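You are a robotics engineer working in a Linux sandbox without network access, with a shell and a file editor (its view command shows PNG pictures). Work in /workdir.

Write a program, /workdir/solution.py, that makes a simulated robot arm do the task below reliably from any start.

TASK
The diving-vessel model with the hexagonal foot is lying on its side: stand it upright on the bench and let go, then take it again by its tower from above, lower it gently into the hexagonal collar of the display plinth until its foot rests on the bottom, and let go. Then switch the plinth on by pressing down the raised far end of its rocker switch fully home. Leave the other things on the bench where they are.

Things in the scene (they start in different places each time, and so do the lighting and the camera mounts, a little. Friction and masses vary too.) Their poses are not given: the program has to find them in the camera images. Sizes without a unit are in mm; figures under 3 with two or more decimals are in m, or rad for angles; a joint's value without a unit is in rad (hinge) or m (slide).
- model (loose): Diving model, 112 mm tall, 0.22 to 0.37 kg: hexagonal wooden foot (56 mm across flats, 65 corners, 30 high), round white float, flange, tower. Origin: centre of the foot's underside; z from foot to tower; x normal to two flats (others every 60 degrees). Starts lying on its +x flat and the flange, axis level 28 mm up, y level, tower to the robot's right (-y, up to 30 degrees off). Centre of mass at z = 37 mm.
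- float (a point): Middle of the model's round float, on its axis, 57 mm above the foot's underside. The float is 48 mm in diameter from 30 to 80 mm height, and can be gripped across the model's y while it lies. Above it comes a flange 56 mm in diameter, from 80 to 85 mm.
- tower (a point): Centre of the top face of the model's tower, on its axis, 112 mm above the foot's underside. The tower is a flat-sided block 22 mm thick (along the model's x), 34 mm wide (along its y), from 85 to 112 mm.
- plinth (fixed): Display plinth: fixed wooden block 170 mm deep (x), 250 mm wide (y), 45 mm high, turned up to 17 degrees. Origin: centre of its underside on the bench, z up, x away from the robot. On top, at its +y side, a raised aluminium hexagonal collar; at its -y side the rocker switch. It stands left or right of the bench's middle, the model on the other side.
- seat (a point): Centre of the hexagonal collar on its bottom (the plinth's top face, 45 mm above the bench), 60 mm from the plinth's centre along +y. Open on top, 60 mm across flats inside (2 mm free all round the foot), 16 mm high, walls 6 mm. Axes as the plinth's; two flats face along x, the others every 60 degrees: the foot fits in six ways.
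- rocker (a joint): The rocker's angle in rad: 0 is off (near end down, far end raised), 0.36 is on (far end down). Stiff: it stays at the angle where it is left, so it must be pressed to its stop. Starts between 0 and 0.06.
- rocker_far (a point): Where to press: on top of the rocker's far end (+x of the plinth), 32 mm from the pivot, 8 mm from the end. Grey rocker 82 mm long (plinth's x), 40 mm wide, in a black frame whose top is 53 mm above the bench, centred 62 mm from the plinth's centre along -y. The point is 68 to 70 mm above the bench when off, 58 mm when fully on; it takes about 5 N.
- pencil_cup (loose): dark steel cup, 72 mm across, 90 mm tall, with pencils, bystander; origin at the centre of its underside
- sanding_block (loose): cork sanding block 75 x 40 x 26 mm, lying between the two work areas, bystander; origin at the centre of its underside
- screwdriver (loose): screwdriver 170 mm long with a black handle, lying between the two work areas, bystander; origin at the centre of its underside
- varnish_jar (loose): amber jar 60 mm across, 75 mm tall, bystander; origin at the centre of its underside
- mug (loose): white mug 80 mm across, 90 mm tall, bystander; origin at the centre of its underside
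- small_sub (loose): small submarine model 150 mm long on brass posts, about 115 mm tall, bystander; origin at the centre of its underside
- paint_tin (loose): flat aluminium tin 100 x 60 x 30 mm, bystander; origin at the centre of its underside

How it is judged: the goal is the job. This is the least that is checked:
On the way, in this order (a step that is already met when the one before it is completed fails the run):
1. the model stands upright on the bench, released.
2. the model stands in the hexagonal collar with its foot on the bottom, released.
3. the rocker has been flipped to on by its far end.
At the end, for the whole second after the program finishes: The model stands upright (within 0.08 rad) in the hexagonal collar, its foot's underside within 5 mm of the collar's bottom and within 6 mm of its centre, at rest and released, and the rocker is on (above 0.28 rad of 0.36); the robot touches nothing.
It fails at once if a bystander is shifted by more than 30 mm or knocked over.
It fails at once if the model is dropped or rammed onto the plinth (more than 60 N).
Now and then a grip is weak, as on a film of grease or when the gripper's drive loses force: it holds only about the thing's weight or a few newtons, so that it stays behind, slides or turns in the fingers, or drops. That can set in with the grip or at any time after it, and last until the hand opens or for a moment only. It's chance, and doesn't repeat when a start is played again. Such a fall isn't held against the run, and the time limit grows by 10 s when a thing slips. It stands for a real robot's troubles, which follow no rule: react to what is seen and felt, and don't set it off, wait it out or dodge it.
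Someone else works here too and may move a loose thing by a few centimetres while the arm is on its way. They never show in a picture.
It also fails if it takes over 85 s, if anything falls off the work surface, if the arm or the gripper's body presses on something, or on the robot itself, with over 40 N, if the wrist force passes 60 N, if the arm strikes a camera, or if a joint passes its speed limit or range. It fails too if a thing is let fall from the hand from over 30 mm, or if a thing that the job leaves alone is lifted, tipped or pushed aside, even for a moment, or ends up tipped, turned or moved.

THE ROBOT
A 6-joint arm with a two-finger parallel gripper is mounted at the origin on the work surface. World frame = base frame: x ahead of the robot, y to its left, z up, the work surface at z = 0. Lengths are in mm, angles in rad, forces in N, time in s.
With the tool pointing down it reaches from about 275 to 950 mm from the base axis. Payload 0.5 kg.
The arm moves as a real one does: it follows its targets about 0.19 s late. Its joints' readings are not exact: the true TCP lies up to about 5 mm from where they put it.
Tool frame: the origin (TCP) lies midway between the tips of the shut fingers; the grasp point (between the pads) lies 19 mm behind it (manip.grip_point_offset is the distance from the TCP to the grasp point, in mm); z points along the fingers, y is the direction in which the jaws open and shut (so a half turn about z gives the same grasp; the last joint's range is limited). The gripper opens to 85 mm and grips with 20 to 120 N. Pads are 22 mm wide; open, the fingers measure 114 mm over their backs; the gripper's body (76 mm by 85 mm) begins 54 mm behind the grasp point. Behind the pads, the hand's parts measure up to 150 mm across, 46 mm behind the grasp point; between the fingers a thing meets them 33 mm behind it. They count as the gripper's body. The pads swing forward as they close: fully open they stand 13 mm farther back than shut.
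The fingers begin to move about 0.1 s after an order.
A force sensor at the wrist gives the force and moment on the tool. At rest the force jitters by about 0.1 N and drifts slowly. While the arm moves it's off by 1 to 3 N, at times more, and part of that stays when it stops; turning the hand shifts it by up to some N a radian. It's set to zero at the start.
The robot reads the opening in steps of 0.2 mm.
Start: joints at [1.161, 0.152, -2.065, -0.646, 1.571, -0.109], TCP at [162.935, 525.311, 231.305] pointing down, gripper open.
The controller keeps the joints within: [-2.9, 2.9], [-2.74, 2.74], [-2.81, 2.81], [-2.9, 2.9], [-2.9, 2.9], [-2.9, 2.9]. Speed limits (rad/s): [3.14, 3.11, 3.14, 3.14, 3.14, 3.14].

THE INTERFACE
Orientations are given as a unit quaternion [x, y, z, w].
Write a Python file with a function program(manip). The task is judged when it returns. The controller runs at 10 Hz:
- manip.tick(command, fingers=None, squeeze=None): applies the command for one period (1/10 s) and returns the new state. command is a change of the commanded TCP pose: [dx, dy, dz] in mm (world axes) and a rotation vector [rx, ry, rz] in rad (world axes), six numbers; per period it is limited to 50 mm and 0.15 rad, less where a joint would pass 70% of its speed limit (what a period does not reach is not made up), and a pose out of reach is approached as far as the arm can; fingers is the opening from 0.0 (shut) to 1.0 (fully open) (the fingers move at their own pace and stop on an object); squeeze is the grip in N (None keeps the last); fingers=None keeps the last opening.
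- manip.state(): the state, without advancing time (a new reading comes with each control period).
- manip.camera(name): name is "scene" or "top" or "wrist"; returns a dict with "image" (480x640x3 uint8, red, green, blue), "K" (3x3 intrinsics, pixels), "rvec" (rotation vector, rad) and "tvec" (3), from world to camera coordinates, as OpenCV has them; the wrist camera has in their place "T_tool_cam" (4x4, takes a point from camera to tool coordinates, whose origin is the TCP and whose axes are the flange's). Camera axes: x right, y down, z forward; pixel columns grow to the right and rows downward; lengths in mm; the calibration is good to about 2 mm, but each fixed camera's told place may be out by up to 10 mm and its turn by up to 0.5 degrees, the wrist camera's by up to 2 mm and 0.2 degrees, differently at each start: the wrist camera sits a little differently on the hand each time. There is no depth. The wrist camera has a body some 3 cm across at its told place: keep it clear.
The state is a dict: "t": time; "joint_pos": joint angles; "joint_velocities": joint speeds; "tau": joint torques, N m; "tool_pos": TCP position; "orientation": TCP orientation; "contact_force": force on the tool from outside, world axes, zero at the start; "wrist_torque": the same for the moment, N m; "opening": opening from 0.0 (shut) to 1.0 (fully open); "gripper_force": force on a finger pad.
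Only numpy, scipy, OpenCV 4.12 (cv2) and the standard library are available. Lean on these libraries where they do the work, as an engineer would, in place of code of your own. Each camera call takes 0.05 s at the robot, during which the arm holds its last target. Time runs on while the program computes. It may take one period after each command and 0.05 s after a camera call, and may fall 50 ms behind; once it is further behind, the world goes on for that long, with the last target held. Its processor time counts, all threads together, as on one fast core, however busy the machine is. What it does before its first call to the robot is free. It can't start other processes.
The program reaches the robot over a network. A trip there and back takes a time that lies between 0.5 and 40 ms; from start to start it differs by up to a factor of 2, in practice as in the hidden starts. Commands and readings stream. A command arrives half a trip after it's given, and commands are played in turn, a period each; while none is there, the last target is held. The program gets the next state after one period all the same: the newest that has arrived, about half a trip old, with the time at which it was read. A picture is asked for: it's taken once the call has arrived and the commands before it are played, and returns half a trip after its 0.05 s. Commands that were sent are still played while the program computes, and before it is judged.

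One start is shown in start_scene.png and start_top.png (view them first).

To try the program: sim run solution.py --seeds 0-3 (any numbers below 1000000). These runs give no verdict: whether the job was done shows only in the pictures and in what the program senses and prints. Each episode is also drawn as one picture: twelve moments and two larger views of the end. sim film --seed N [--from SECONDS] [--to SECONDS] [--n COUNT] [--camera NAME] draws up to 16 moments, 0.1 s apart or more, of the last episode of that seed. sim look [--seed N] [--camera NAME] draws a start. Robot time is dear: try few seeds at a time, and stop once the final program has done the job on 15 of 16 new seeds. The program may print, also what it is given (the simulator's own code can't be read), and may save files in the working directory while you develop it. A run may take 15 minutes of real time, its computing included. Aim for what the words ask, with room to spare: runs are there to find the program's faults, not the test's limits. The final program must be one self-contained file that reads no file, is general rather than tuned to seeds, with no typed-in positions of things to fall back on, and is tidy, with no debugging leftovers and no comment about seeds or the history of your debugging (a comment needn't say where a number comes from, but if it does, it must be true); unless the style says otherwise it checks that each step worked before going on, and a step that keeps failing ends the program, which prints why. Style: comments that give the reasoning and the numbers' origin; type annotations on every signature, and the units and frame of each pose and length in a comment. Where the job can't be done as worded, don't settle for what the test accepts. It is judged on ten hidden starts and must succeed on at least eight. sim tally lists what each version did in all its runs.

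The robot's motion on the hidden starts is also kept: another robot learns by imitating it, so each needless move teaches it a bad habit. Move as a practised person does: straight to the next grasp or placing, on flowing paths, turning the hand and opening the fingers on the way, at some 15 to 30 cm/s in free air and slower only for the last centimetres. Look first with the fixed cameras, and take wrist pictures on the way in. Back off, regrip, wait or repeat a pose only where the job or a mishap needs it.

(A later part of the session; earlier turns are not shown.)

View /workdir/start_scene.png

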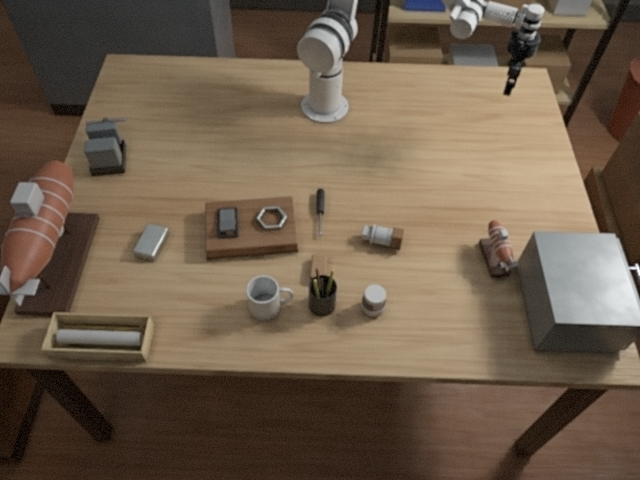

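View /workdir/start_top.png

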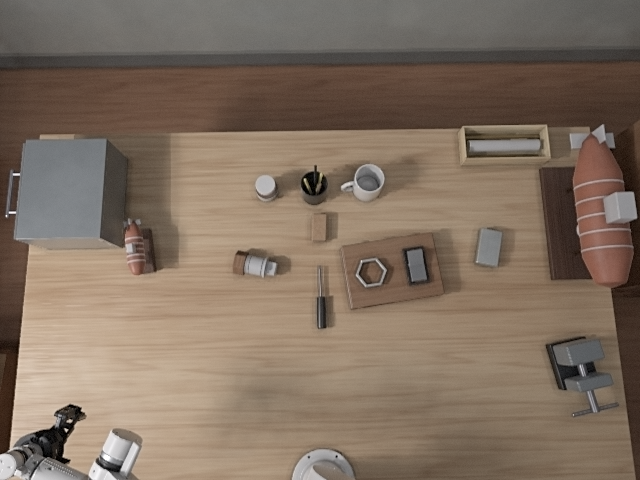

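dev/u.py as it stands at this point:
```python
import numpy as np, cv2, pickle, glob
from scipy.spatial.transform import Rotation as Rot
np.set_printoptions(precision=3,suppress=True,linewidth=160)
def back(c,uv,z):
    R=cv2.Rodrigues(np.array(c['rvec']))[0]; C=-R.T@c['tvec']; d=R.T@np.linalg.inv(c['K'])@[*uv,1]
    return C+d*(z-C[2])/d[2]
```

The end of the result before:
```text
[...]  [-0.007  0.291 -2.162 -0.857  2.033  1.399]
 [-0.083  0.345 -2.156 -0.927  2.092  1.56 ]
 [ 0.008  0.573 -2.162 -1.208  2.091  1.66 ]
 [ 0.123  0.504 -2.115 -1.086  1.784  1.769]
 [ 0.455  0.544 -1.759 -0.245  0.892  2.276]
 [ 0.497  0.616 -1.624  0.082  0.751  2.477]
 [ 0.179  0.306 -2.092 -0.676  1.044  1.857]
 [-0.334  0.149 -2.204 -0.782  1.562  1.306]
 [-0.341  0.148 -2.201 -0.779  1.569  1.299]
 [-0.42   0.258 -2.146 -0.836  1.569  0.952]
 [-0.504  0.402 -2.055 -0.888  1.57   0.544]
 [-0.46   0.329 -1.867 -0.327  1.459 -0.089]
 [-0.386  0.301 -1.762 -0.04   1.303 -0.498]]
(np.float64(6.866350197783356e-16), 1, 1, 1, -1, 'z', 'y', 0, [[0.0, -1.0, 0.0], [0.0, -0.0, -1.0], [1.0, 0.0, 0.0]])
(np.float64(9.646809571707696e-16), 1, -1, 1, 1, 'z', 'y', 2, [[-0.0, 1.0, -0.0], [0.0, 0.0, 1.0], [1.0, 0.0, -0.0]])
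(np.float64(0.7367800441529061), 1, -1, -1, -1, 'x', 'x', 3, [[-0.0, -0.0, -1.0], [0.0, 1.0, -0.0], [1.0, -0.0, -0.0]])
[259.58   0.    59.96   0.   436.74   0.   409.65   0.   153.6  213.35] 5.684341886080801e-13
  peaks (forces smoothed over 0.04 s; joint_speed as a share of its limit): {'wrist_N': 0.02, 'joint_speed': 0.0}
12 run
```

```bash
cd /workdir; cat > dev/v0.py <<'E'
from u import *
def F(im):
    f=cv2.GaussianBlur(im.astype(np.float32),(0,0),0.8)+4
    a=np.log(f[...,0]/f[...,1]); return a
rows=[]
fs=sorted(glob.glob('data/p0_*'))
for f in fs:
    d=pickle.load(open(f,'rb')); r=[]
    for n,sl in (('top',np.s_[170:350,160:480]),('scene',np.s_[150:330,160:480])):
        a=F(d[n]['image'])[sl]; m=np.median(a); print(n,round(m,3),(np.percentile(a,[1,93])-m),end=' ')
        r+=[d[n]['image'][sl],cv2.cvtColor(np.clip(128+(a-m)*600,0,255).astype(np.uint8),cv2.COLOR_GRAY2RGB)]
    print(); rows.append(np.hstack(r))
cv2.imwrite('pics/a.png',np.vstack(rows[:8])[...,::-1])
log,pics=pickle.load(open('data/p1.pkl','rb'))
w=[p[1]['image'] for p in pics if p[0]=='wrist']
r=[]
for i,sl in ((7,np.s_[140:380,150:390]),(13,np.s_[100:340,160:400]),(15,np.s_[130:370,170:410])):
    a=F(w[i]);m=np.median(a[:300])
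    r.append(np.vstack([w[i][sl],cv2.cvtColor(np.clip(128+(a[sl]-m)*600,0,255).astype(np.uint8),cv2.COLOR_GRAY2RGB)]))
cv2.imwrite('pics/b.png',cv2.resize(np.hstack(r),None,fx=2.6,fy=2.6,interpolation=cv2.INTER_CUBIC)[...,::-1])
E
python3 dev/v0.py
```

View /workdir/pics/a.png

View /workdir/pics/b.png

```text
top 0.154 [-0.14   0.093] scene 0.156 [-0.167  0.106] 
top 0.172 [-0.16   0.051] scene 0.194 [-0.187  0.071] 
top 0.16 [-0.141  0.064] scene 0.171 [-0.143  0.08 ] 
top 0.153 [-0.147  0.082] scene 0.155 [-0.166  0.072] 
top 0.163 [-0.129  0.042] scene 0.167 [-0.165  0.086] 
top 0.174 [-0.167  0.062] scene 0.166 [-0.173  0.066] 
top 0.148 [-0.135  0.058] scene 0.152 [-0.143  0.063] 
top 0.171 [-0.153  0.061] scene 0.16 [-0.175  0.081] 
top 0.161 [-0.148  0.055] scene 0.165 [-0.157  0.068] 
top 0.139 [-0.126  0.078] scene 0.134 [-0.148  0.07 ] 
top 0.161 [-0.163  0.052] scene 0.168 [-0.171  0.06 ] 
top 0.157 [-0.124  0.053] scene 0.149 [-0.13   0.049] 
top 0.166 [-0.151  0.053] scene 0.164 [-0.154  0.061] 
top 0.176 [-0.156  0.054] scene 0.178 [-0.179  0.056]
```

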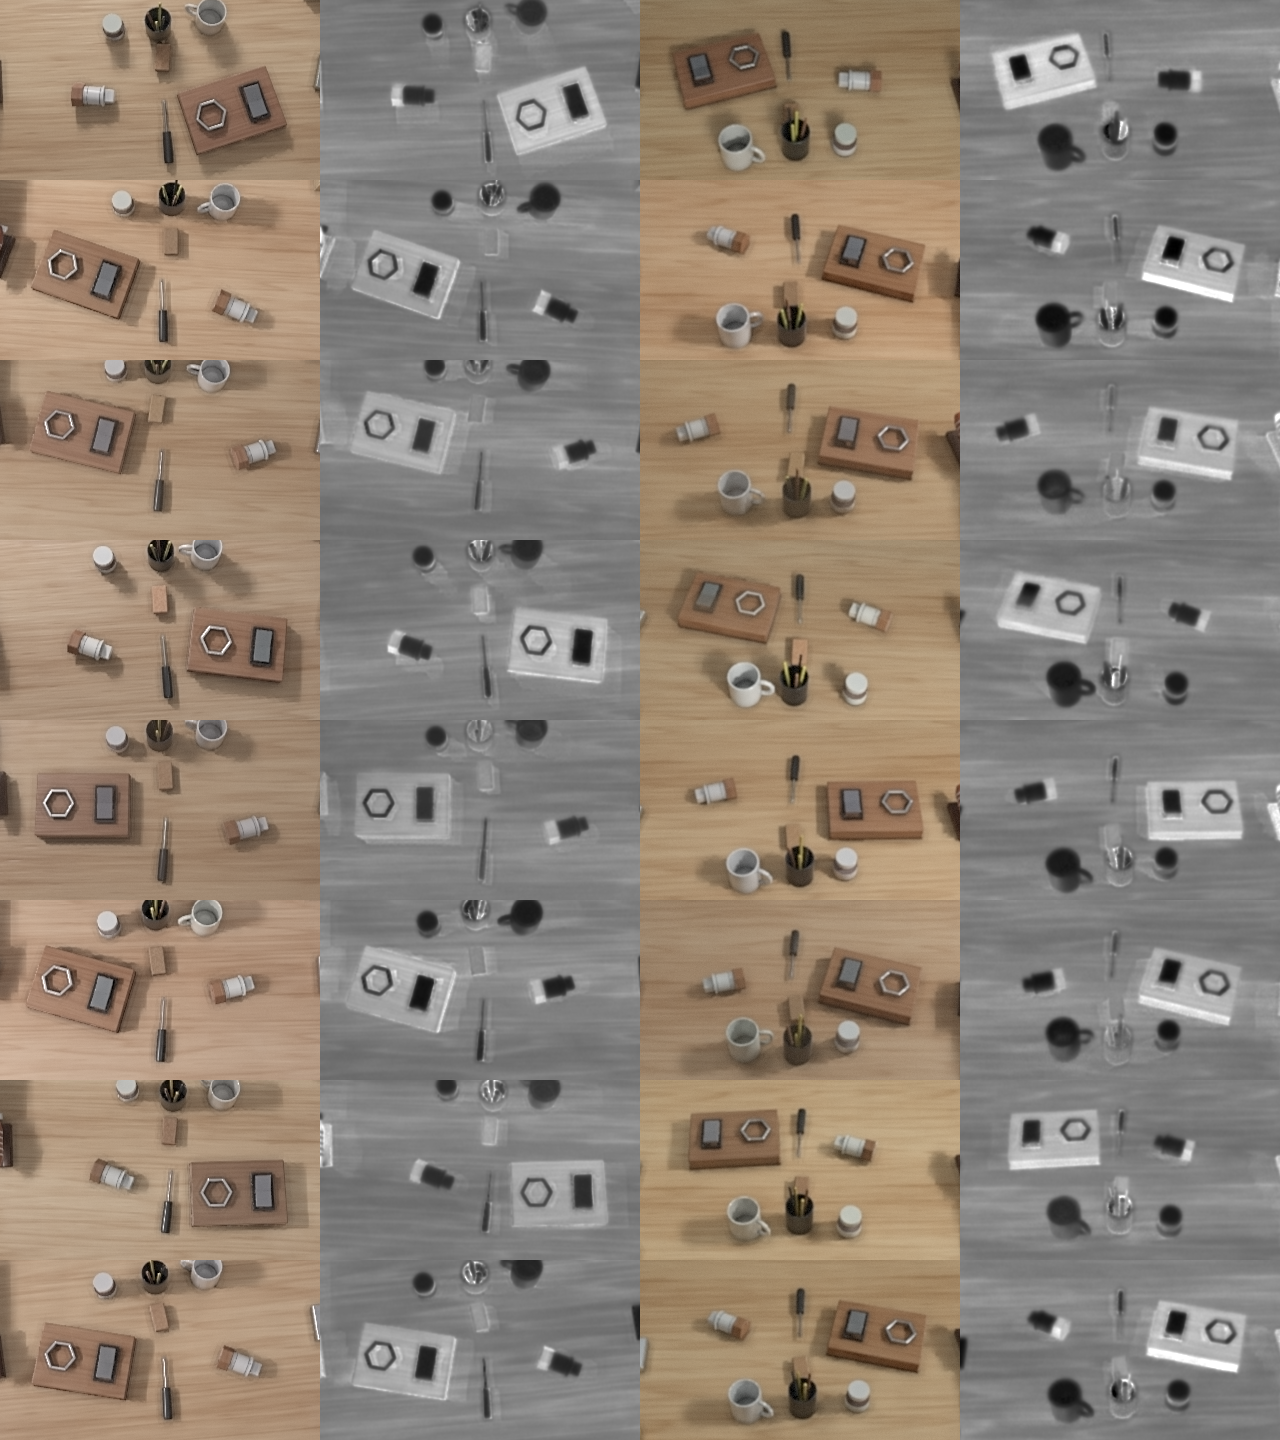

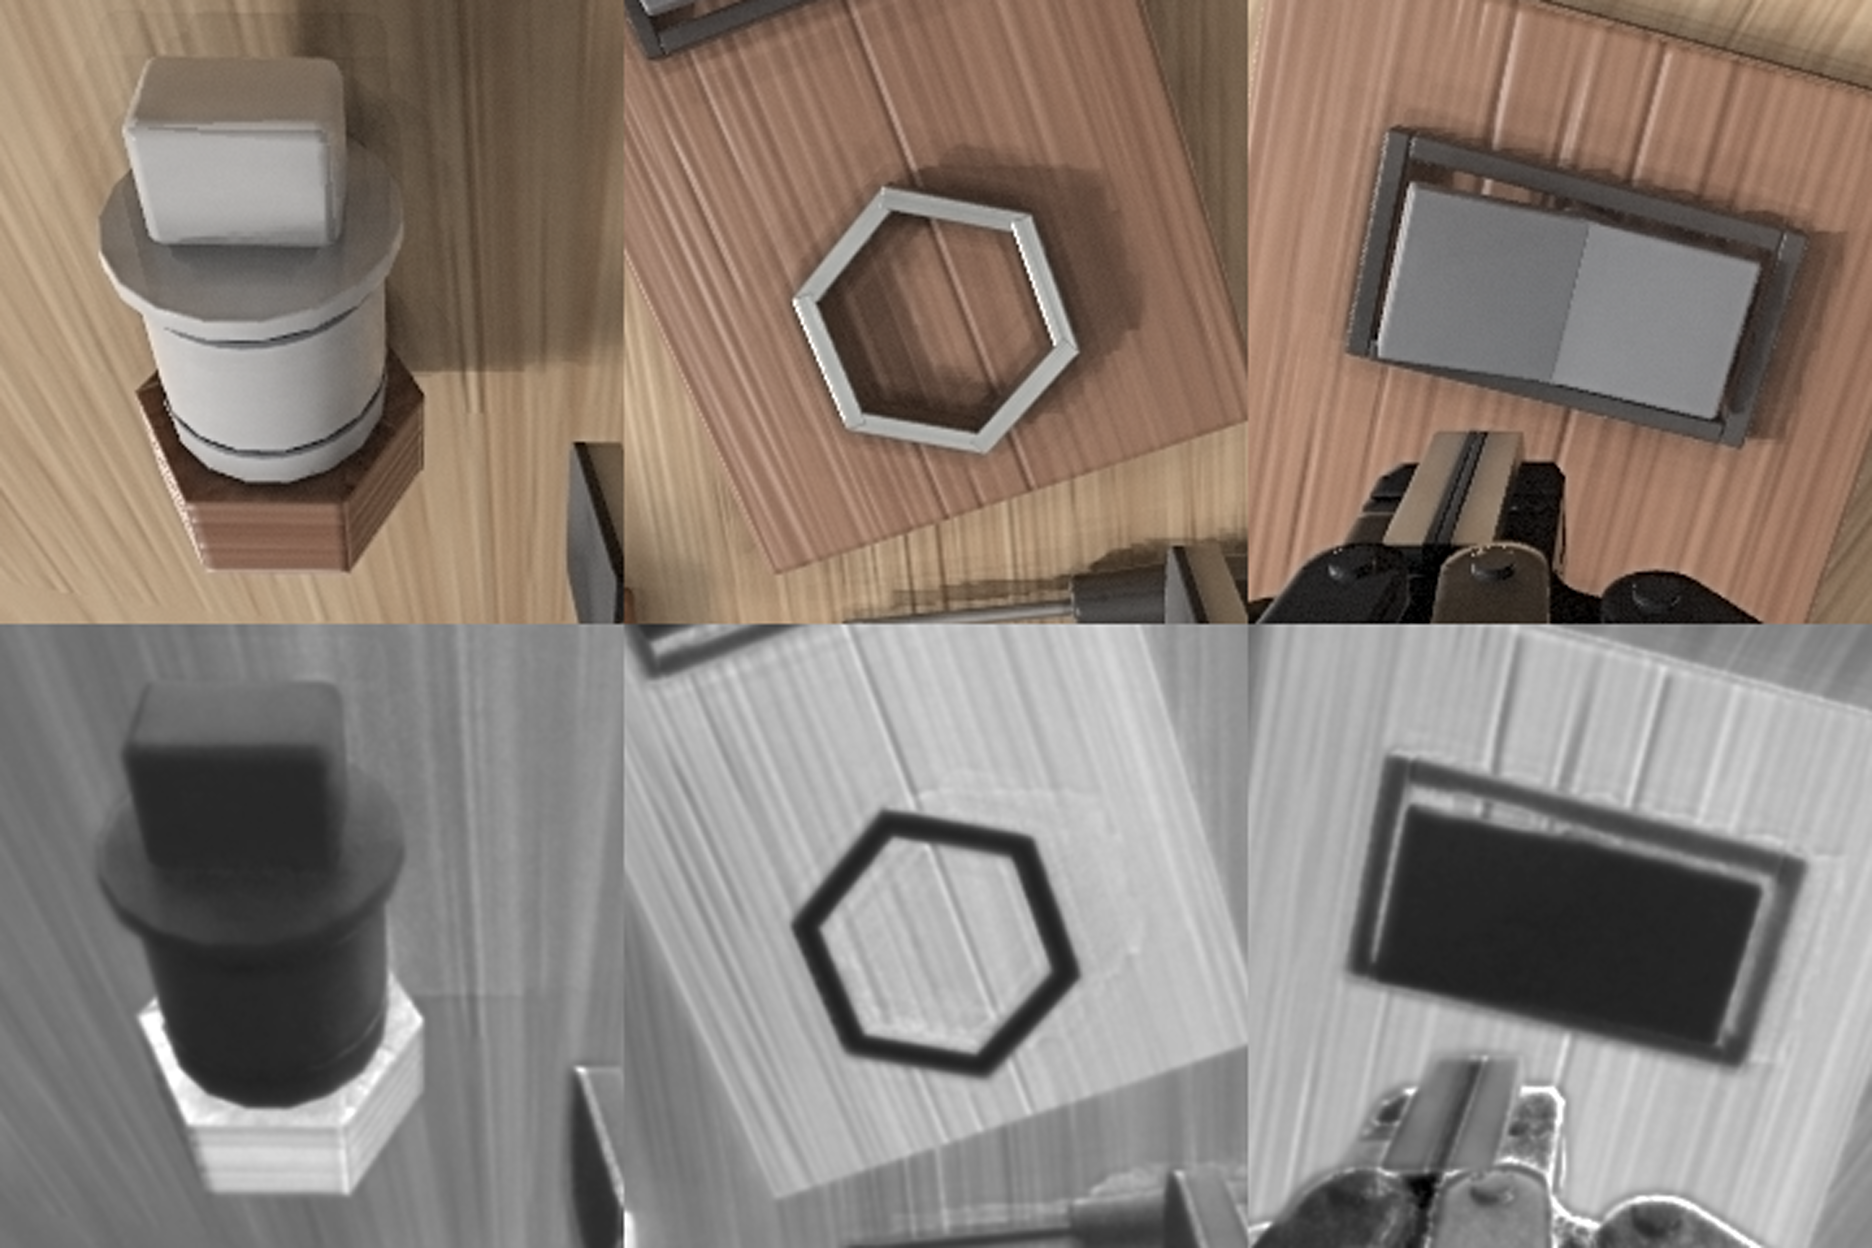

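```bash
cd /workdir; cat > dev/a_vision.py <<'E'
"""Stand the diving model up, seat it in the plinth's collar and switch the plinth on.

The fixed cameras find model and plinth to a centimetre or so. Wrist pictures taken on the way in
refine that in the frame of the arm's own readings, so the readings' error cancels. The float is
gripped with the hand leaning 30 degrees towards the tower, and a quarter turn about the jaws' axis
stands the model up. Every placing and the press end on felt contact. After a mishap the model is
looked for again and the job goes on from how it rests.

Lengths are in mm, angles in rad, forces in N, times in s. A pose is a 4x4 matrix from a thing's own
frame (as the task defines it) to the world frame, unless its comment names another frame.
"""
from __future__ import annotations

from collections import deque
from dataclasses import dataclass
from typing import Any, Callable, Sequence

import cv2
import numpy as np
from scipy.spatial import ConvexHull
from scipy.spatial.transform import Rotation

Array = np.ndarray
cv2.setNumThreads(1)  # the time of all threads counts, so more of them gain nothing

# Sizes from the task, mm. Heights on the model are above its foot's underside.
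FOOT_RADIUS = 28.0  # axis to a flat, and so the height of the axis when it lies
FLOAT_WIDTH = 48.0
TOWER_WIDTH = 34.0
MODEL_HEIGHT = 112.0
PLINTH_TOP = 45.0  # above the bench
COLLAR_TOP = 61.0
SEAT = (0.0, 60.0, PLINTH_TOP)  # plinth frame
ROCKER_HOME = (32.0, -62.0, 58.0)  # plinth frame: the point to press, when fully on
FULL_OPENING = 85.0


# ---------------------------------------------------------------- poses

def rigid(position: Sequence[float] = (0, 0, 0), yaw: float = 0.0, pitch: float = 0.0) -> Array:
    """Pose at `position` (mm), turned by `yaw` about z and then by `pitch` about its own y."""
    pose = np.eye(4)
    pose[:3, :3] = Rotation.from_euler("ZY", [yaw, pitch]).as_matrix()
    pose[:3, 3] = position
    return pose


def compose(rotation: Rotation, position: Array) -> Array:
    """Pose from a rotation and a position (mm)."""
    pose = np.eye(4)
    pose[:3, :3], pose[:3, 3] = rotation.as_matrix(), position
    return pose


def rotation_of(pose: Array) -> Rotation:
    return Rotation.from_matrix(pose[:3, :3])


def apply(pose: Array, points: Any) -> Array:
    """Points (mm) of the pose's own frame, in its parent frame."""
    return np.asarray(points, float) @ pose[:3, :3].T + pose[:3, 3]


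def raised(pose: Array, height: float) -> Array:
    """The pose `height` mm further up the world's z."""
    return rigid((0, 0, height)) @ pose


def wrap(angle: float) -> float:
    return (angle + np.pi) % (2 * np.pi) - np.pi


def bearing(vector: Array) -> float:
    """Direction of a world vector as seen from above, from +x towards +y."""
    return float(np.arctan2(vector[1], vector[0]))


def tilt(pose: Array) -> float:
    """Angle between the pose's z and the vertical."""
    return float(np.arccos(np.clip(pose[2, 2], -1, 1)))


def lying(middle: Sequence[float], yaw: float, floor: float = 0.0) -> Array:
    """The model on its +x flat at height `floor`, middle over world `middle`, tower to `yaw`."""
    axis = (middle[0], middle[1], floor + FOOT_RADIUS)
    return rigid(axis, yaw, np.pi / 2) @ rigid((0, 0, -MODEL_HEIGHT / 2))


# ---------------------------------------------------------------- shapes

# Redness, log(red / green), hardly changes with shade. Typical values in the cameras' pictures:
NEUTRAL, BENCH, WOOD = 0.0, 0.16, 0.27


@dataclass
class Prism:
    """An upright convex piece of a shape (mm, the shape's frame)."""
    outline: Array  # corners (x, y), counter-clockwise
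    bottom: float
    top: float
    redness: float = NEUTRAL
    spacing: float = 2.5  # between the points sampled on its edges; 0 for none
    foot_edge: bool = True  # whether its lower rim shows as an edge

    def corners(self) -> Array:
        return np.array([(*xy, z) for z in (self.bottom, self.top) for xy in self.outline])


def polygon(across_flats: float, sides: int) -> Array:
    """Regular outline with a flat facing +x."""
    angles = (np.arange(sides) + 0.5) * 2 * np.pi / sides
    return across_flats / 2 / np.cos(np.pi / sides) * np.c_[np.cos(angles), np.sin(angles)]


def rectangle(depth: float, width: float, y: float = 0.0) -> Array:
    return np.array([(1, 1), (-1, 1), (-1, -1), (1, -1)]) * (depth / 2, width / 2) + (0, y)


class Shape:
    """A rigid thing made of prisms, with points along its edges (mm, its own frame)."""

    def __init__(self, *prisms: Prism) -> None:
        self.prisms = prisms
        self.corners = [prism.corners() for prism in prisms]
        self.planes = [np.unique(ConvexHull(c).equations.round(6), axis=0) for c in self.corners]
        self.middle = (np.vstack(self.corners).min(0) + np.vstack(self.corners).max(0)) / 2
        rows = []  # point, direction, the normals of the two faces that meet there, roundness
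        up = np.array([0.0, 0.0, 1.0])
        for prism, corners in zip(prisms, self.corners):
            if not prism.spacing:
                continue
            low, high = np.split(corners, 2)
            sides = np.cross(np.roll(low, -1, 0) - low, up)
            for i in range(len(low)):
                edges = [(high[i - 1], high[i], sides[i - 1], up, False),
                         (low[i], high[i], sides[i - 1], sides[i], len(low) > 6)]
                if prism.foot_edge:
                    edges.append((low[i - 1], low[i], sides[i - 1], -up, False))
                for start, end, left, right, curved in edges:
                    length = np.linalg.norm(end - start)
                    count = round(length / prism.spacing)
                    rows += [np.r_[start + (end - start) * (k + 0.5) / count,
                                   (end - start) / length, left, right, curved]
                             for k in range(count)]
        table = np.reshape(rows, (-1, 13))
        self.points, self.directions, self.left, self.right = np.split(table[:, :12], 4, axis=1)
        self.curved = table[:, 12] > 0

    def hides(self, eye: Array, points: Array) -> Array:
        """Which points the shape hides from `eye` (both in its frame): rays clipped by planes."""
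        hidden = np.zeros(len(points), bool)
        for planes in self.planes:
            start = points @ planes[:, :3].T + planes[:, 3] + 0.2  # a face doesn't hide its edges
            rate = (eye - points) @ planes[:, :3].T + 1e-9
            crossing = -start / rate
            enter = np.where(rate < 0, crossing, 0).max(1)
            hidden |= np.maximum(enter, 0) < np.where(rate > 0, crossing, 1).min(1)
        return hidden

    def visible(self, eye: Array) -> Array:
        """Indices of the edge points seen from `eye`; a round wall shows only its silhouette."""
        sight = eye - self.points
        left, right = (sight * self.left).sum(1) > 0, (sight * self.right).sum(1) > 0
        facing = np.flatnonzero(np.where(self.curved, left ^ right, left | right))
        return facing[~self.hides(eye, self.points[facing])]


MODEL = Shape(Prism(polygon(2 * FOOT_RADIUS, 6), 0, 30, WOOD),
              Prism(polygon(FLOAT_WIDTH, 32), 30, 80),
              Prism(polygon(56, 32), 80, 85),
              Prism(rectangle(22, TOWER_WIDTH), 85, MODEL_HEIGHT))
# The collar is a solid with a thin wood-coloured lid for its opening. Its rim, which is what the
# foot must meet, is sampled most densely. The rocker frame's outline was measured in wrist pictures.
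PLINTH = Shape(Prism(rectangle(170, 250), 0, PLINTH_TOP, WOOD, 10, False),
               Prism(rectangle(98, 56, ROCKER_HOME[1]), PLINTH_TOP, 53, NEUTRAL, 6, False),
               Prism(rectangle(82, 40, ROCKER_HOME[1]), 53, 68, NEUTRAL, 0),
               Prism(polygon(72, 6) + SEAT[:2], PLINTH_TOP, COLLAR_TOP, NEUTRAL, 2, False),
               Prism(polygon(60, 6) + SEAT[:2], COLLAR_TOP, COLLAR_TOP + 0.05, WOOD, 2, False))


def hand_shape(opening: float) -> Shape:
    """Boxes round what the wrist camera sees of the gripper at `opening` mm (tool frame)."""
    tip = 1 - 13 * (opening / FULL_OPENING) ** 2  # the pads swing back as they open
    return Shape(*(Prism(rectangle(25, 18, side * (opening / 2 + 8)), -50, tip, spacing=0)
                   for side in (-1, 1)),
                 *(Prism(rectangle(42, 60, side * (opening / 2 + 26)), -70, tip - 39, spacing=0)
                   for side in (-1, 1)),
                 Prism(rectangle(42, 90), -75, -62, spacing=0))


# ---------------------------------------------------------------- seeing

class View:
    """A picture, the pose of its camera, and the shapes (with poses) that block its sight."""

    def __init__(self, shot: dict[str, Any], tool: Array, opening: float) -> None:
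        self.tool = tool  # TCP pose when it was taken
        self.intrinsics = np.asarray(shot["K"], float)
        if "T_tool_cam" in shot:
            self.camera = tool @ shot["T_tool_cam"]
        else:
            self.camera = np.linalg.inv(compose(Rotation.from_rotvec(shot["rvec"]), shot["tvec"]))
        self.eye = self.camera[:3, 3]
        self.blockers = [(hand_shape(opening), tool)]
        image = cv2.GaussianBlur(shot["image"].astype(np.float32), (0, 0), 0.8)
        self.redness = np.log((image[..., 0] + 6) / (image[..., 1] + 6))  # 6 calms dark noise
        # At this weight the step from bench to white paint is about as strong as a shadow's edge.
        self.contrast = cv2.merge([image[..., 1], 400 * self.redness])

    def project(self, points: Array) -> Array:
        """Pixels of world points."""
        rays = (points - self.eye) @ self.camera[:3, :3] @ self.intrinsics.T
        return rays[:, :2] / np.maximum(rays[:, 2:], 1.0)

    def clear(self, points: Array) -> Array:
        """Which world points lie inside the picture with no blocker in front."""
        pixels = self.project(points)
        seen = ((pixels > 8) & (pixels < np.array(self.redness.shape[::-1]) - 8)).all(1)
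        for shape, pose in self.blockers:
            inverse = np.linalg.inv(pose)
            seen &= ~shape.hides(apply(inverse, self.eye), apply(inverse, points))
        return seen


@dataclass
class Fit:
    pose: Array
    support: float  # share of the edge points in sight that lie on an edge of the picture


def search(view: View, shape: Shape, guesses: Sequence[Array], reach: Sequence[float],
           cell: float) -> list[tuple[float, Array]]:
    """Slide each guess up to `reach` mm in world x and y to where its colours match best.

    The guesses share their middle. Picture and shape are both projected onto the level plane
    through it (`cell` mm a pixel), where a shift of the thing is a plain shift of its template.
    Returns (correlation, pose) pairs, best first.
    """
    middle = apply(guesses[0], shape.middle)
    radius = np.linalg.norm(np.vstack(shape.corners) - shape.middle, axis=1).max()
    half = round((radius + 12) / cell)  # with a rim of bench round the thing
    slack = np.round(np.asarray(reach) / cell).astype(int)
    xs, ys = (middle[i] + cell * np.array([-1, 1]) * (half + slack[i]) for i in (0, 1))
    size = 2 * (half + slack) + 1
    patch = np.array([(x, y, middle[2]) for x in xs for y in ys])
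    grid = np.array([(u, v) for u in (0, size[0] - 1) for v in (0, size[1] - 1)])
    rays = (patch - view.eye) @ view.camera[:3, :3] @ view.intrinsics.T
    warp = np.linalg.lstsq(np.c_[grid, np.ones(4)], rays, rcond=None)[0].T
    redness = np.clip(view.redness, NEUTRAL, WOOD + 0.05)
    for blocker, pose in view.blockers:
        for corners in blocker.corners:
            outline = cv2.convexHull(view.project(apply(pose, corners)).astype(np.int32))
            cv2.fillConvexPoly(redness, outline, BENCH)
    plan = cv2.warpPerspective(redness, warp, tuple(size), borderValue=BENCH,
                               flags=cv2.INTER_LINEAR | cv2.WARP_INVERSE_MAP)
    found = []
    for guess in guesses:
        template = np.full((2 * half + 1, 2 * half + 1), BENCH, np.float32)
        level = apply(np.linalg.inv(guess), view.eye)[2]
        layers = sorted(zip(shape.prisms, shape.corners),  # farthest from the camera first
                        key=lambda layer: -abs(level - (layer[0].bottom + layer[0].top) / 2))
        for prism, corners in layers:
            sight = apply(guess, corners) - view.eye
            shadow = view.eye + sight * (middle[2] - view.eye[2]) / sight[:, 2:]
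            pixels = np.round(16 * ((shadow - middle)[:, :2] / cell + half)).astype(np.int32)
            cv2.fillConvexPoly(template, cv2.convexHull(pixels), prism.redness, shift=4)
        _, score, _, place = cv2.minMaxLoc(cv2.matchTemplate(plan, template, cv2.TM_CCOEFF_NORMED))
        found.append((score, rigid((*(cell * (place - slack)), 0)) @ guess))
    return sorted(found, key=lambda pair: -pair[0])


def edge_offsets(view: View, pixels: Array, normals: Array, span: int) -> tuple[Array, Array]:
    """Distance in pixels along each normal to the likeliest edge within `span`, and if one is."""
    steps = np.arange(-span - 2, span + 3)
    tangents = normals[:, ::-1] * (1, -1)
    profile = 0
    for aside in (-1.5, 0, 1.5):
        places = (pixels + aside * tangents)[:, None] + steps[:, None] * normals[:, None]
        profile = profile + cv2.remap(view.contrast, places.astype(np.float32), None,
                                      cv2.INTER_LINEAR, borderMode=cv2.BORDER_REPLICATE) / 3
    slope = np.linalg.norm(profile[:, 2:] - profile[:, :-2], axis=2) / 2
    before, here, after = slope[:, :-2], slope[:, 1:-1], slope[:, 2:]
    peaks = (here >= before) & (here > after) & (here > 4)  # 4 levels a pixel: above most grain
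    merit = peaks * np.sqrt(here) * np.exp(-0.5 * (steps[2:-2] / span) ** 2)
    best = np.arange(len(pixels)), merit.argmax(1)
    bend = np.minimum((before - 2 * here + after)[best], -1e-6)
    between = np.clip((before - after)[best] / (2 * bend), -0.5, 0.5)  # a parabola's vertex
    return steps[2:-2][best[1]] + between, peaks[best]


def refine(view: View, shape: Shape, guess: Array, spread: Sequence[float],
           axes: Array = np.eye(3), spans: Sequence[int] = (7, 5, 4, 3, 2, 2)) -> Fit:
    """Fit the shape's edges to the picture's by robust Gauss-Newton steps from `guess`.

    `spread` says how far the guess may be out: three shifts (mm) and three turns about the
    shape's middle, along `axes` (columns, world frame). Edges are sought `spans` pixels away.
    """
    pivot = apply(guess, shape.middle)
    stiffness = np.diag(1 / np.square(spread))
    change, pose, support = np.zeros(6), guess, 0.0
    for span in spans:
        index = shape.visible(apply(np.linalg.inv(pose), view.eye))
        index = index[view.clear(apply(pose, shape.points[index]))]
        if len(index) < 30:
            return Fit(pose, 0.0)
        points = apply(pose, shape.points[index])
        pixels = view.project(points)
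        along = view.project(points + shape.directions[index] @ pose[:3, :3].T) - pixels
        normals = along[:, ::-1] * (1, -1) / (np.linalg.norm(along, axis=1, keepdims=True) + 1e-9)
        offsets, found = edge_offsets(view, pixels, normals, span)
        support = float(np.mean(found & (np.abs(offsets) < 1.5)))
        # Pixels along the normal per mm that the point moves along each axis, then per turn.
        gain = np.stack([((view.project(points + axis) - pixels) * normals).sum(1)
                         for axis in axes.T], axis=1)
        jacobian = np.c_[gain, np.cross((points - pivot - axes @ change[:3]) @ axes, gain)]
        step = np.zeros(6)
        for _ in range(4):
            # Cauchy weights. Neighbouring points share their errors, so each counts a quarter.
            weights = found / (1 + ((offsets - jacobian @ step) / (0.35 * span)) ** 2) / 4
            step = np.linalg.solve(jacobian.T * weights @ jacobian + stiffness,
                                   jacobian.T @ (weights * offsets) - stiffness @ change)
        change += step
        turn = Rotation.from_rotvec(axes @ change[3:])
        pose = compose(turn, pivot + axes @ change[:3] - turn.apply(pivot)) @ guess
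    return Fit(pose, support)
E
cat > dev/vt.py <<'E'
from u import *
import time
from a_vision import *
def toolpose(s): return compose(Rot.from_quat(s['orientation']),s['tool_pos'])
def draw(img,view,items,z=3,half=110,col=(0,255,0)):
    c=view.project(apply(items[0][1],items[0][0].middle if items[0][0] is MODEL else (0,0,50))[None])[0]
    M=np.array([[z,0,-z*(c[0]-half)],[0,z,-z*(c[1]-half)]],float)
    out=cv2.warpAffine(img,M,(int(2*half*z),int(2*half*z)),flags=cv2.INTER_CUBIC)
    for shape,pose in items:
        i=shape.visible(apply(np.linalg.inv(pose),view.eye)); P=apply(pose,shape.points[i]); ok=view.clear(P)
        for p,o in zip(view.project(P),ok): cv2.circle(out,tuple(np.round((M@[*p,1])*16).astype(int).tolist()),18,col if o else (255,0,0),-1,cv2.LINE_AA,4)
    return out
def sheet(ims,n,name='pics/a.png'):
    ims=list(ims)
    while len(ims)%n: ims.append(ims[0]*0)
    cv2.imwrite(name,np.vstack([np.hstack(ims[i:i+n]) for i in range(0,len(ims),n)])[...,::-1])
if __name__=='__main__':
  REST=(30,30,1,.005,.005,.3)
  for f in sorted(glob.glob('data/p0_*')):
    d=pickle.load(open(f,'rb'))
    for n in ('top','scene'):
        t=time.process_time()
        v=View(d[n],toolpose(d['s']),85)
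        a=search(v,PLINTH,[rigid((550,0,0),y) for y in np.radians(np.arange(-15,16,6))],(200,350),4)
        p=refine(v,PLINTH,a[0][1],REST,spans=(4,3,2,2))
        b=search(v,MODEL,[lying((550,0),y) for y in np.radians(np.arange(-120,-59,10))],(200,380),3)
        m=refine(v,MODEL,b[0][1],REST,spans=(3,2,2))
        print(n,'%.2f %.2f'%(a[0][0],p.support),p.pose[:3,3],'%.1f'%np.degrees(bearing(p.pose[:3,0])),'| %.2f %.2f'%(b[0][0],m.support),apply(m.pose,(0,0,56)),'%.1f'%np.degrees(bearing(m.pose[:3,2])),'%.3f'%(time.process_time()-t))
  log,pics=pickle.load(open('data/p1.pkl','rb'))
  w=[p for p in pics if p[0]=='wrist']; ims=[]
  REST=(20,20,4,.01,.01,.2)
  for i in range(1,17):
    _,c,s0,s1,k=w[i]
    for u in (0,.25,.5,1) if i in(1,2,5,6,10,11,12) else (.25,):
        T0,T1=toolpose(s0),toolpose(s1); T=compose(Rot.from_rotvec((rotation_of(T1)*rotation_of(T0).inv()).as_rotvec()*u)*rotation_of(T0),T0[:3,3]*(1-u)+T1[:3,3]*u)
        t=time.process_time()
        v=View(c,T,s1['opening']*85)
        if i<8:
            b=search(v,MODEL,[lying((561,190),y) for y in np.radians(np.arange(-115,-70,7))],(60,60),2); S=MODEL
            m=refine(v,MODEL,b[0][1],REST); print(i,u,'%.2f %.2f'%(b[0][0],m.support),apply(m.pose,(0,0,56)),'%.1f'%np.degrees(bearing(m.pose[:3,2])),'%.3f'%(time.process_time()-t))
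        else:
            b=search(v,PLINTH,[rigid((540,-170,0),y) for y in np.radians([13,16,19])],(40,40),2.5); S=PLINTH
            m=refine(v,S,b[0][1],REST); print(i,u,'%.2f %.2f'%(b[0][0],m.support),apply(m.pose,SEAT),'%.1f'%np.degrees(bearing(m.pose[:3,0])),'%.3f'%(time.process_time()-t))
        if u==.25 and i in (1,3,7,8,13,15): ims.append(draw(c['image'],v,[(S,m.pose)],*((3,110) if i<9 else (1.65,200))))
  sheet(ims,3)
E
OMP_NUM_THREADS=1 python3 dev/vt.py
```

View /workdir/pics/a.png

```text
top 0.80 0.92 [ 507.034 -168.017   -0.101] 14.6 | 0.90 0.87 [561.373 198.813  27.86 ] -94.2 0.056
scene 0.75 0.84 [ 529.128 -184.551    0.06 ] 16.1 | 0.91 0.87 [575.545 183.818  27.884] -95.5 0.070
top 0.74 0.92 [543.734 219.985   0.022] -16.7 | 0.90 0.92 [ 471.92  -189.311   27.858] -111.3 0.067
scene 0.70 0.89 [549.819 209.303  -0.04 ] -16.4 | 0.92 0.85 [ 476.06  -198.027   28.004] -113.2 0.067
top 0.76 0.94 [596.016 209.328  -0.033] -13.5 | 0.90 0.90 [ 554.056 -257.166   27.96 ] -70.4 0.065
scene 0.67 0.86 [606.419 219.035  -0.151] -11.8 | 0.88 0.82 [ 560.92  -246.034   27.969] -72.1 0.066
top 0.81 0.87 [ 519.379 -190.871   -0.079] -11.5 | 0.90 0.85 [540.876 196.203  27.869] -112.6 0.059
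scene 0.75 0.90 [ 531.962 -197.874   -0.007] -11.2 | 0.90 0.76 [552.445 186.706  27.925] -111.9 0.046
top 0.72 0.96 [597.85  228.03    0.053] -0.8 | 0.89 0.80 [ 528.759 -211.867   27.972] -75.7 0.059
scene 0.68 0.87 [587.718 218.368  -0.012] -1.5 | 0.91 0.78 [ 515.842 -216.34    27.993] -77.4 0.055
top 0.73 0.91 [588.766 210.446  -0.033] -17.5 | 0.91 0.84 [ 581.58 -192.27   27.95] -76.8 0.068
scene 0.69 0.87 [567.433 215.192  -0.09 ] -17.3 | 0.89 0.78 [ 559.81  -189.624   28.021] -77.8 0.062
top 0.82 0.93 [ 499.797 -188.423    0.04 ] 2.7 | 0.90 0.86 [536.436 146.811  27.869] -109.4 0.064
scene 0.74 0.79 [ 507.847 -182.635   -0.103] 2.6 | 0.86 0.72 [541.278 150.733  27.916] -109.0 0.055
top 0.78 0.95 [571.897 212.526   0.071] -15.1 | 0.90 0.95 [ 527.745 -206.134   27.883] -115.5 0.051
scene 0.72 0.82 [562.622 219.625  -0.142] -14.3 | 0.92 0.86 [ 518.997 -191.684   27.971] -117.7 0.047
top 0.74 0.95 [593.123 222.989  -0.083] -14.6 | 0.89 0.92 [ 519.18  -235.048   27.936] -108.2 0.057
scene 0.68 0.79 [581.759 219.524  -0.056] -15.0 | 0.90 0.75 [ 509.999 -243.184   28.025] -110.2 0.057
top 0.83 0.92 [ 491.919 -184.361   -0.068] -8.2 | 0.90 0.82 [564.821 182.42   27.87 ] -116.8 0.048
scene 0.74 0.92 [ 492.81  -197.352    0.033] -6.9 | 0.89 0.77 [562.662 174.243  27.972] -118.2 0.060
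top 0.74 0.90 [564.236 237.817  -0.121] 11.8 | 0.90 0.83 [ 553.092 -210.947   27.91 ] -87.2 0.062
scene 0.69 0.90 [553.197 249.023  -0.048] 11.7 | 0.88 0.87 [ 536.816 -201.612   27.916] -86.6 0.065
top 0.76 0.95 [572.558 210.317  -0.081] -4.6 | 0.90 0.86 [ 567.491 -221.514   27.914] -99.0 0.056
scene 0.65 0.90 [581.749 211.725  -0.046] -3.8 | 0.90 0.73 [ 577.083 -217.926   28.003] -100.6 0.040
top 0.78 0.92 [566.372 237.859  -0.014] 9.4 | 0.89 0.85 [ 559.994 -249.287   27.921] -96.8 0.044
scene 0.68 0.88 [585.428 235.375  -0.101] 9.4 | 0.90 0.69 [ 575.007 -244.994   27.939] -98.5 0.049
top 0.75 0.91 [ 564.808 -132.853   -0.085] 9.3 | 0.87 0.83 [627.835 161.439  27.95 ] -66.6 0.058
scene 0.71 0.81 [ 554.775 -130.076   -0.02 ] 9.1 | 0.90 0.74 [613.124 164.837  28.005] -66.9 0.069
1 0 0.90 0.79 [571.446 195.471  26.873] -93.9 0.063
1 0.25 0.90 0.78 [572.054 191.659  25.93 ] -95.1 0.037
1 0.5 0.89 0.80 [572.587 187.878  24.958] -96.3 0.046
1 1 0.87 0.80 [573.563 180.213  23.415] -98.7 0.042
2 0 0.89 0.86 [572.613 191.13   26.261] -95.2 0.047
2 0.25 0.88 0.86 [573.399 189.867  26.181] -95.7 0.044
2 0.5 0.88 0.85 [574.214 188.717  26.003] -96.1 0.049
2 1 0.87 0.83 [575.817 186.3    25.738] -97.0 0.043
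3 0.25 0.87 0.84 [573.406 188.843  26.773] -95.7 0.049
4 0.25 0.87 0.86 [573.556 189.941  25.75 ] -95.6 0.049
5 0 0.86 0.81 [573.123 188.272  27.612] -95.7 0.044
5 0.25 0.86 0.82 [573.089 189.089  25.983] -95.7 0.053
5 0.5 0.85 0.82 [573.049 189.888  24.363] -95.7 0.028
5 1 0.81 0.57 [573.764 190.049  22.057] -93.3 0.033
6 0 0.85 0.82 [573.277 189.491  26.061] -95.4 0.040
6 0.25 0.85 0.82 [573.079 189.765  25.21 ] -95.4 0.045
6 0.5 0.84 0.82 [572.927 190.252  24.243] -95.4 0.039
6 1 0.82 0.82 [572.538 190.811  22.541] -95.4 0.045
7 0.25 0.84 0.81 [572.944 189.574  25.161] -95.5 0.042
8 0.25 0.65 0.91 [ 501.826 -120.444   38.711] 15.2 0.040
9 0.25 0.66 0.89 [ 502.149 -120.569   38.752] 15.2 0.045
10 0 0.72 0.91 [ 504.063 -119.227   41.053] 15.2 0.041
10 0.25 0.70 0.92 [ 503.504 -121.169   39.184] 15.2 0.039
10 0.5 0.69 0.91 [ 502.951 -123.287   37.149] 15.2 0.039
10 1 0.65 0.85 [ 501.879 -127.776   32.764] 15.4 0.038
11 0 0.71 0.90 [ 505.203 -119.698   40.86 ] 15.8 0.036
11 0.25 0.71 0.88 [ 504.758 -121.353   40.036] 15.8 0.031
11 0.5 0.70 0.87 [ 504.248 -123.003   39.288] 15.6 0.038
11 1 0.69 0.86 [ 503.408 -126.424   37.603] 15.8 0.036
12 0 0.78 0.91 [ 506.24  -120.672   41.613] 15.4 0.034
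12 0.25 0.78 0.92 [ 505.694 -121.326   41.479] 15.3 0.034
12 0.5 0.78 0.92 [ 505.143 -121.984   41.328] 15.3 0.030
12 1 0.78 0.92 [ 504.05  -123.284   41.171] 15.2 0.023
13 0.25 0.79 0.87 [ 505.418 -121.686   41.875] 15.0 0.027
14 0.25 0.79 0.89 [ 505.441 -121.666   41.903] 15.2 0.027
15 0.25 0.62 0.72 [ 503.203 -121.735   39.589] 15.3 0.025
16 0.25 0.73 0.87 [ 502.23  -121.715   41.627] 15.4 0.024
```

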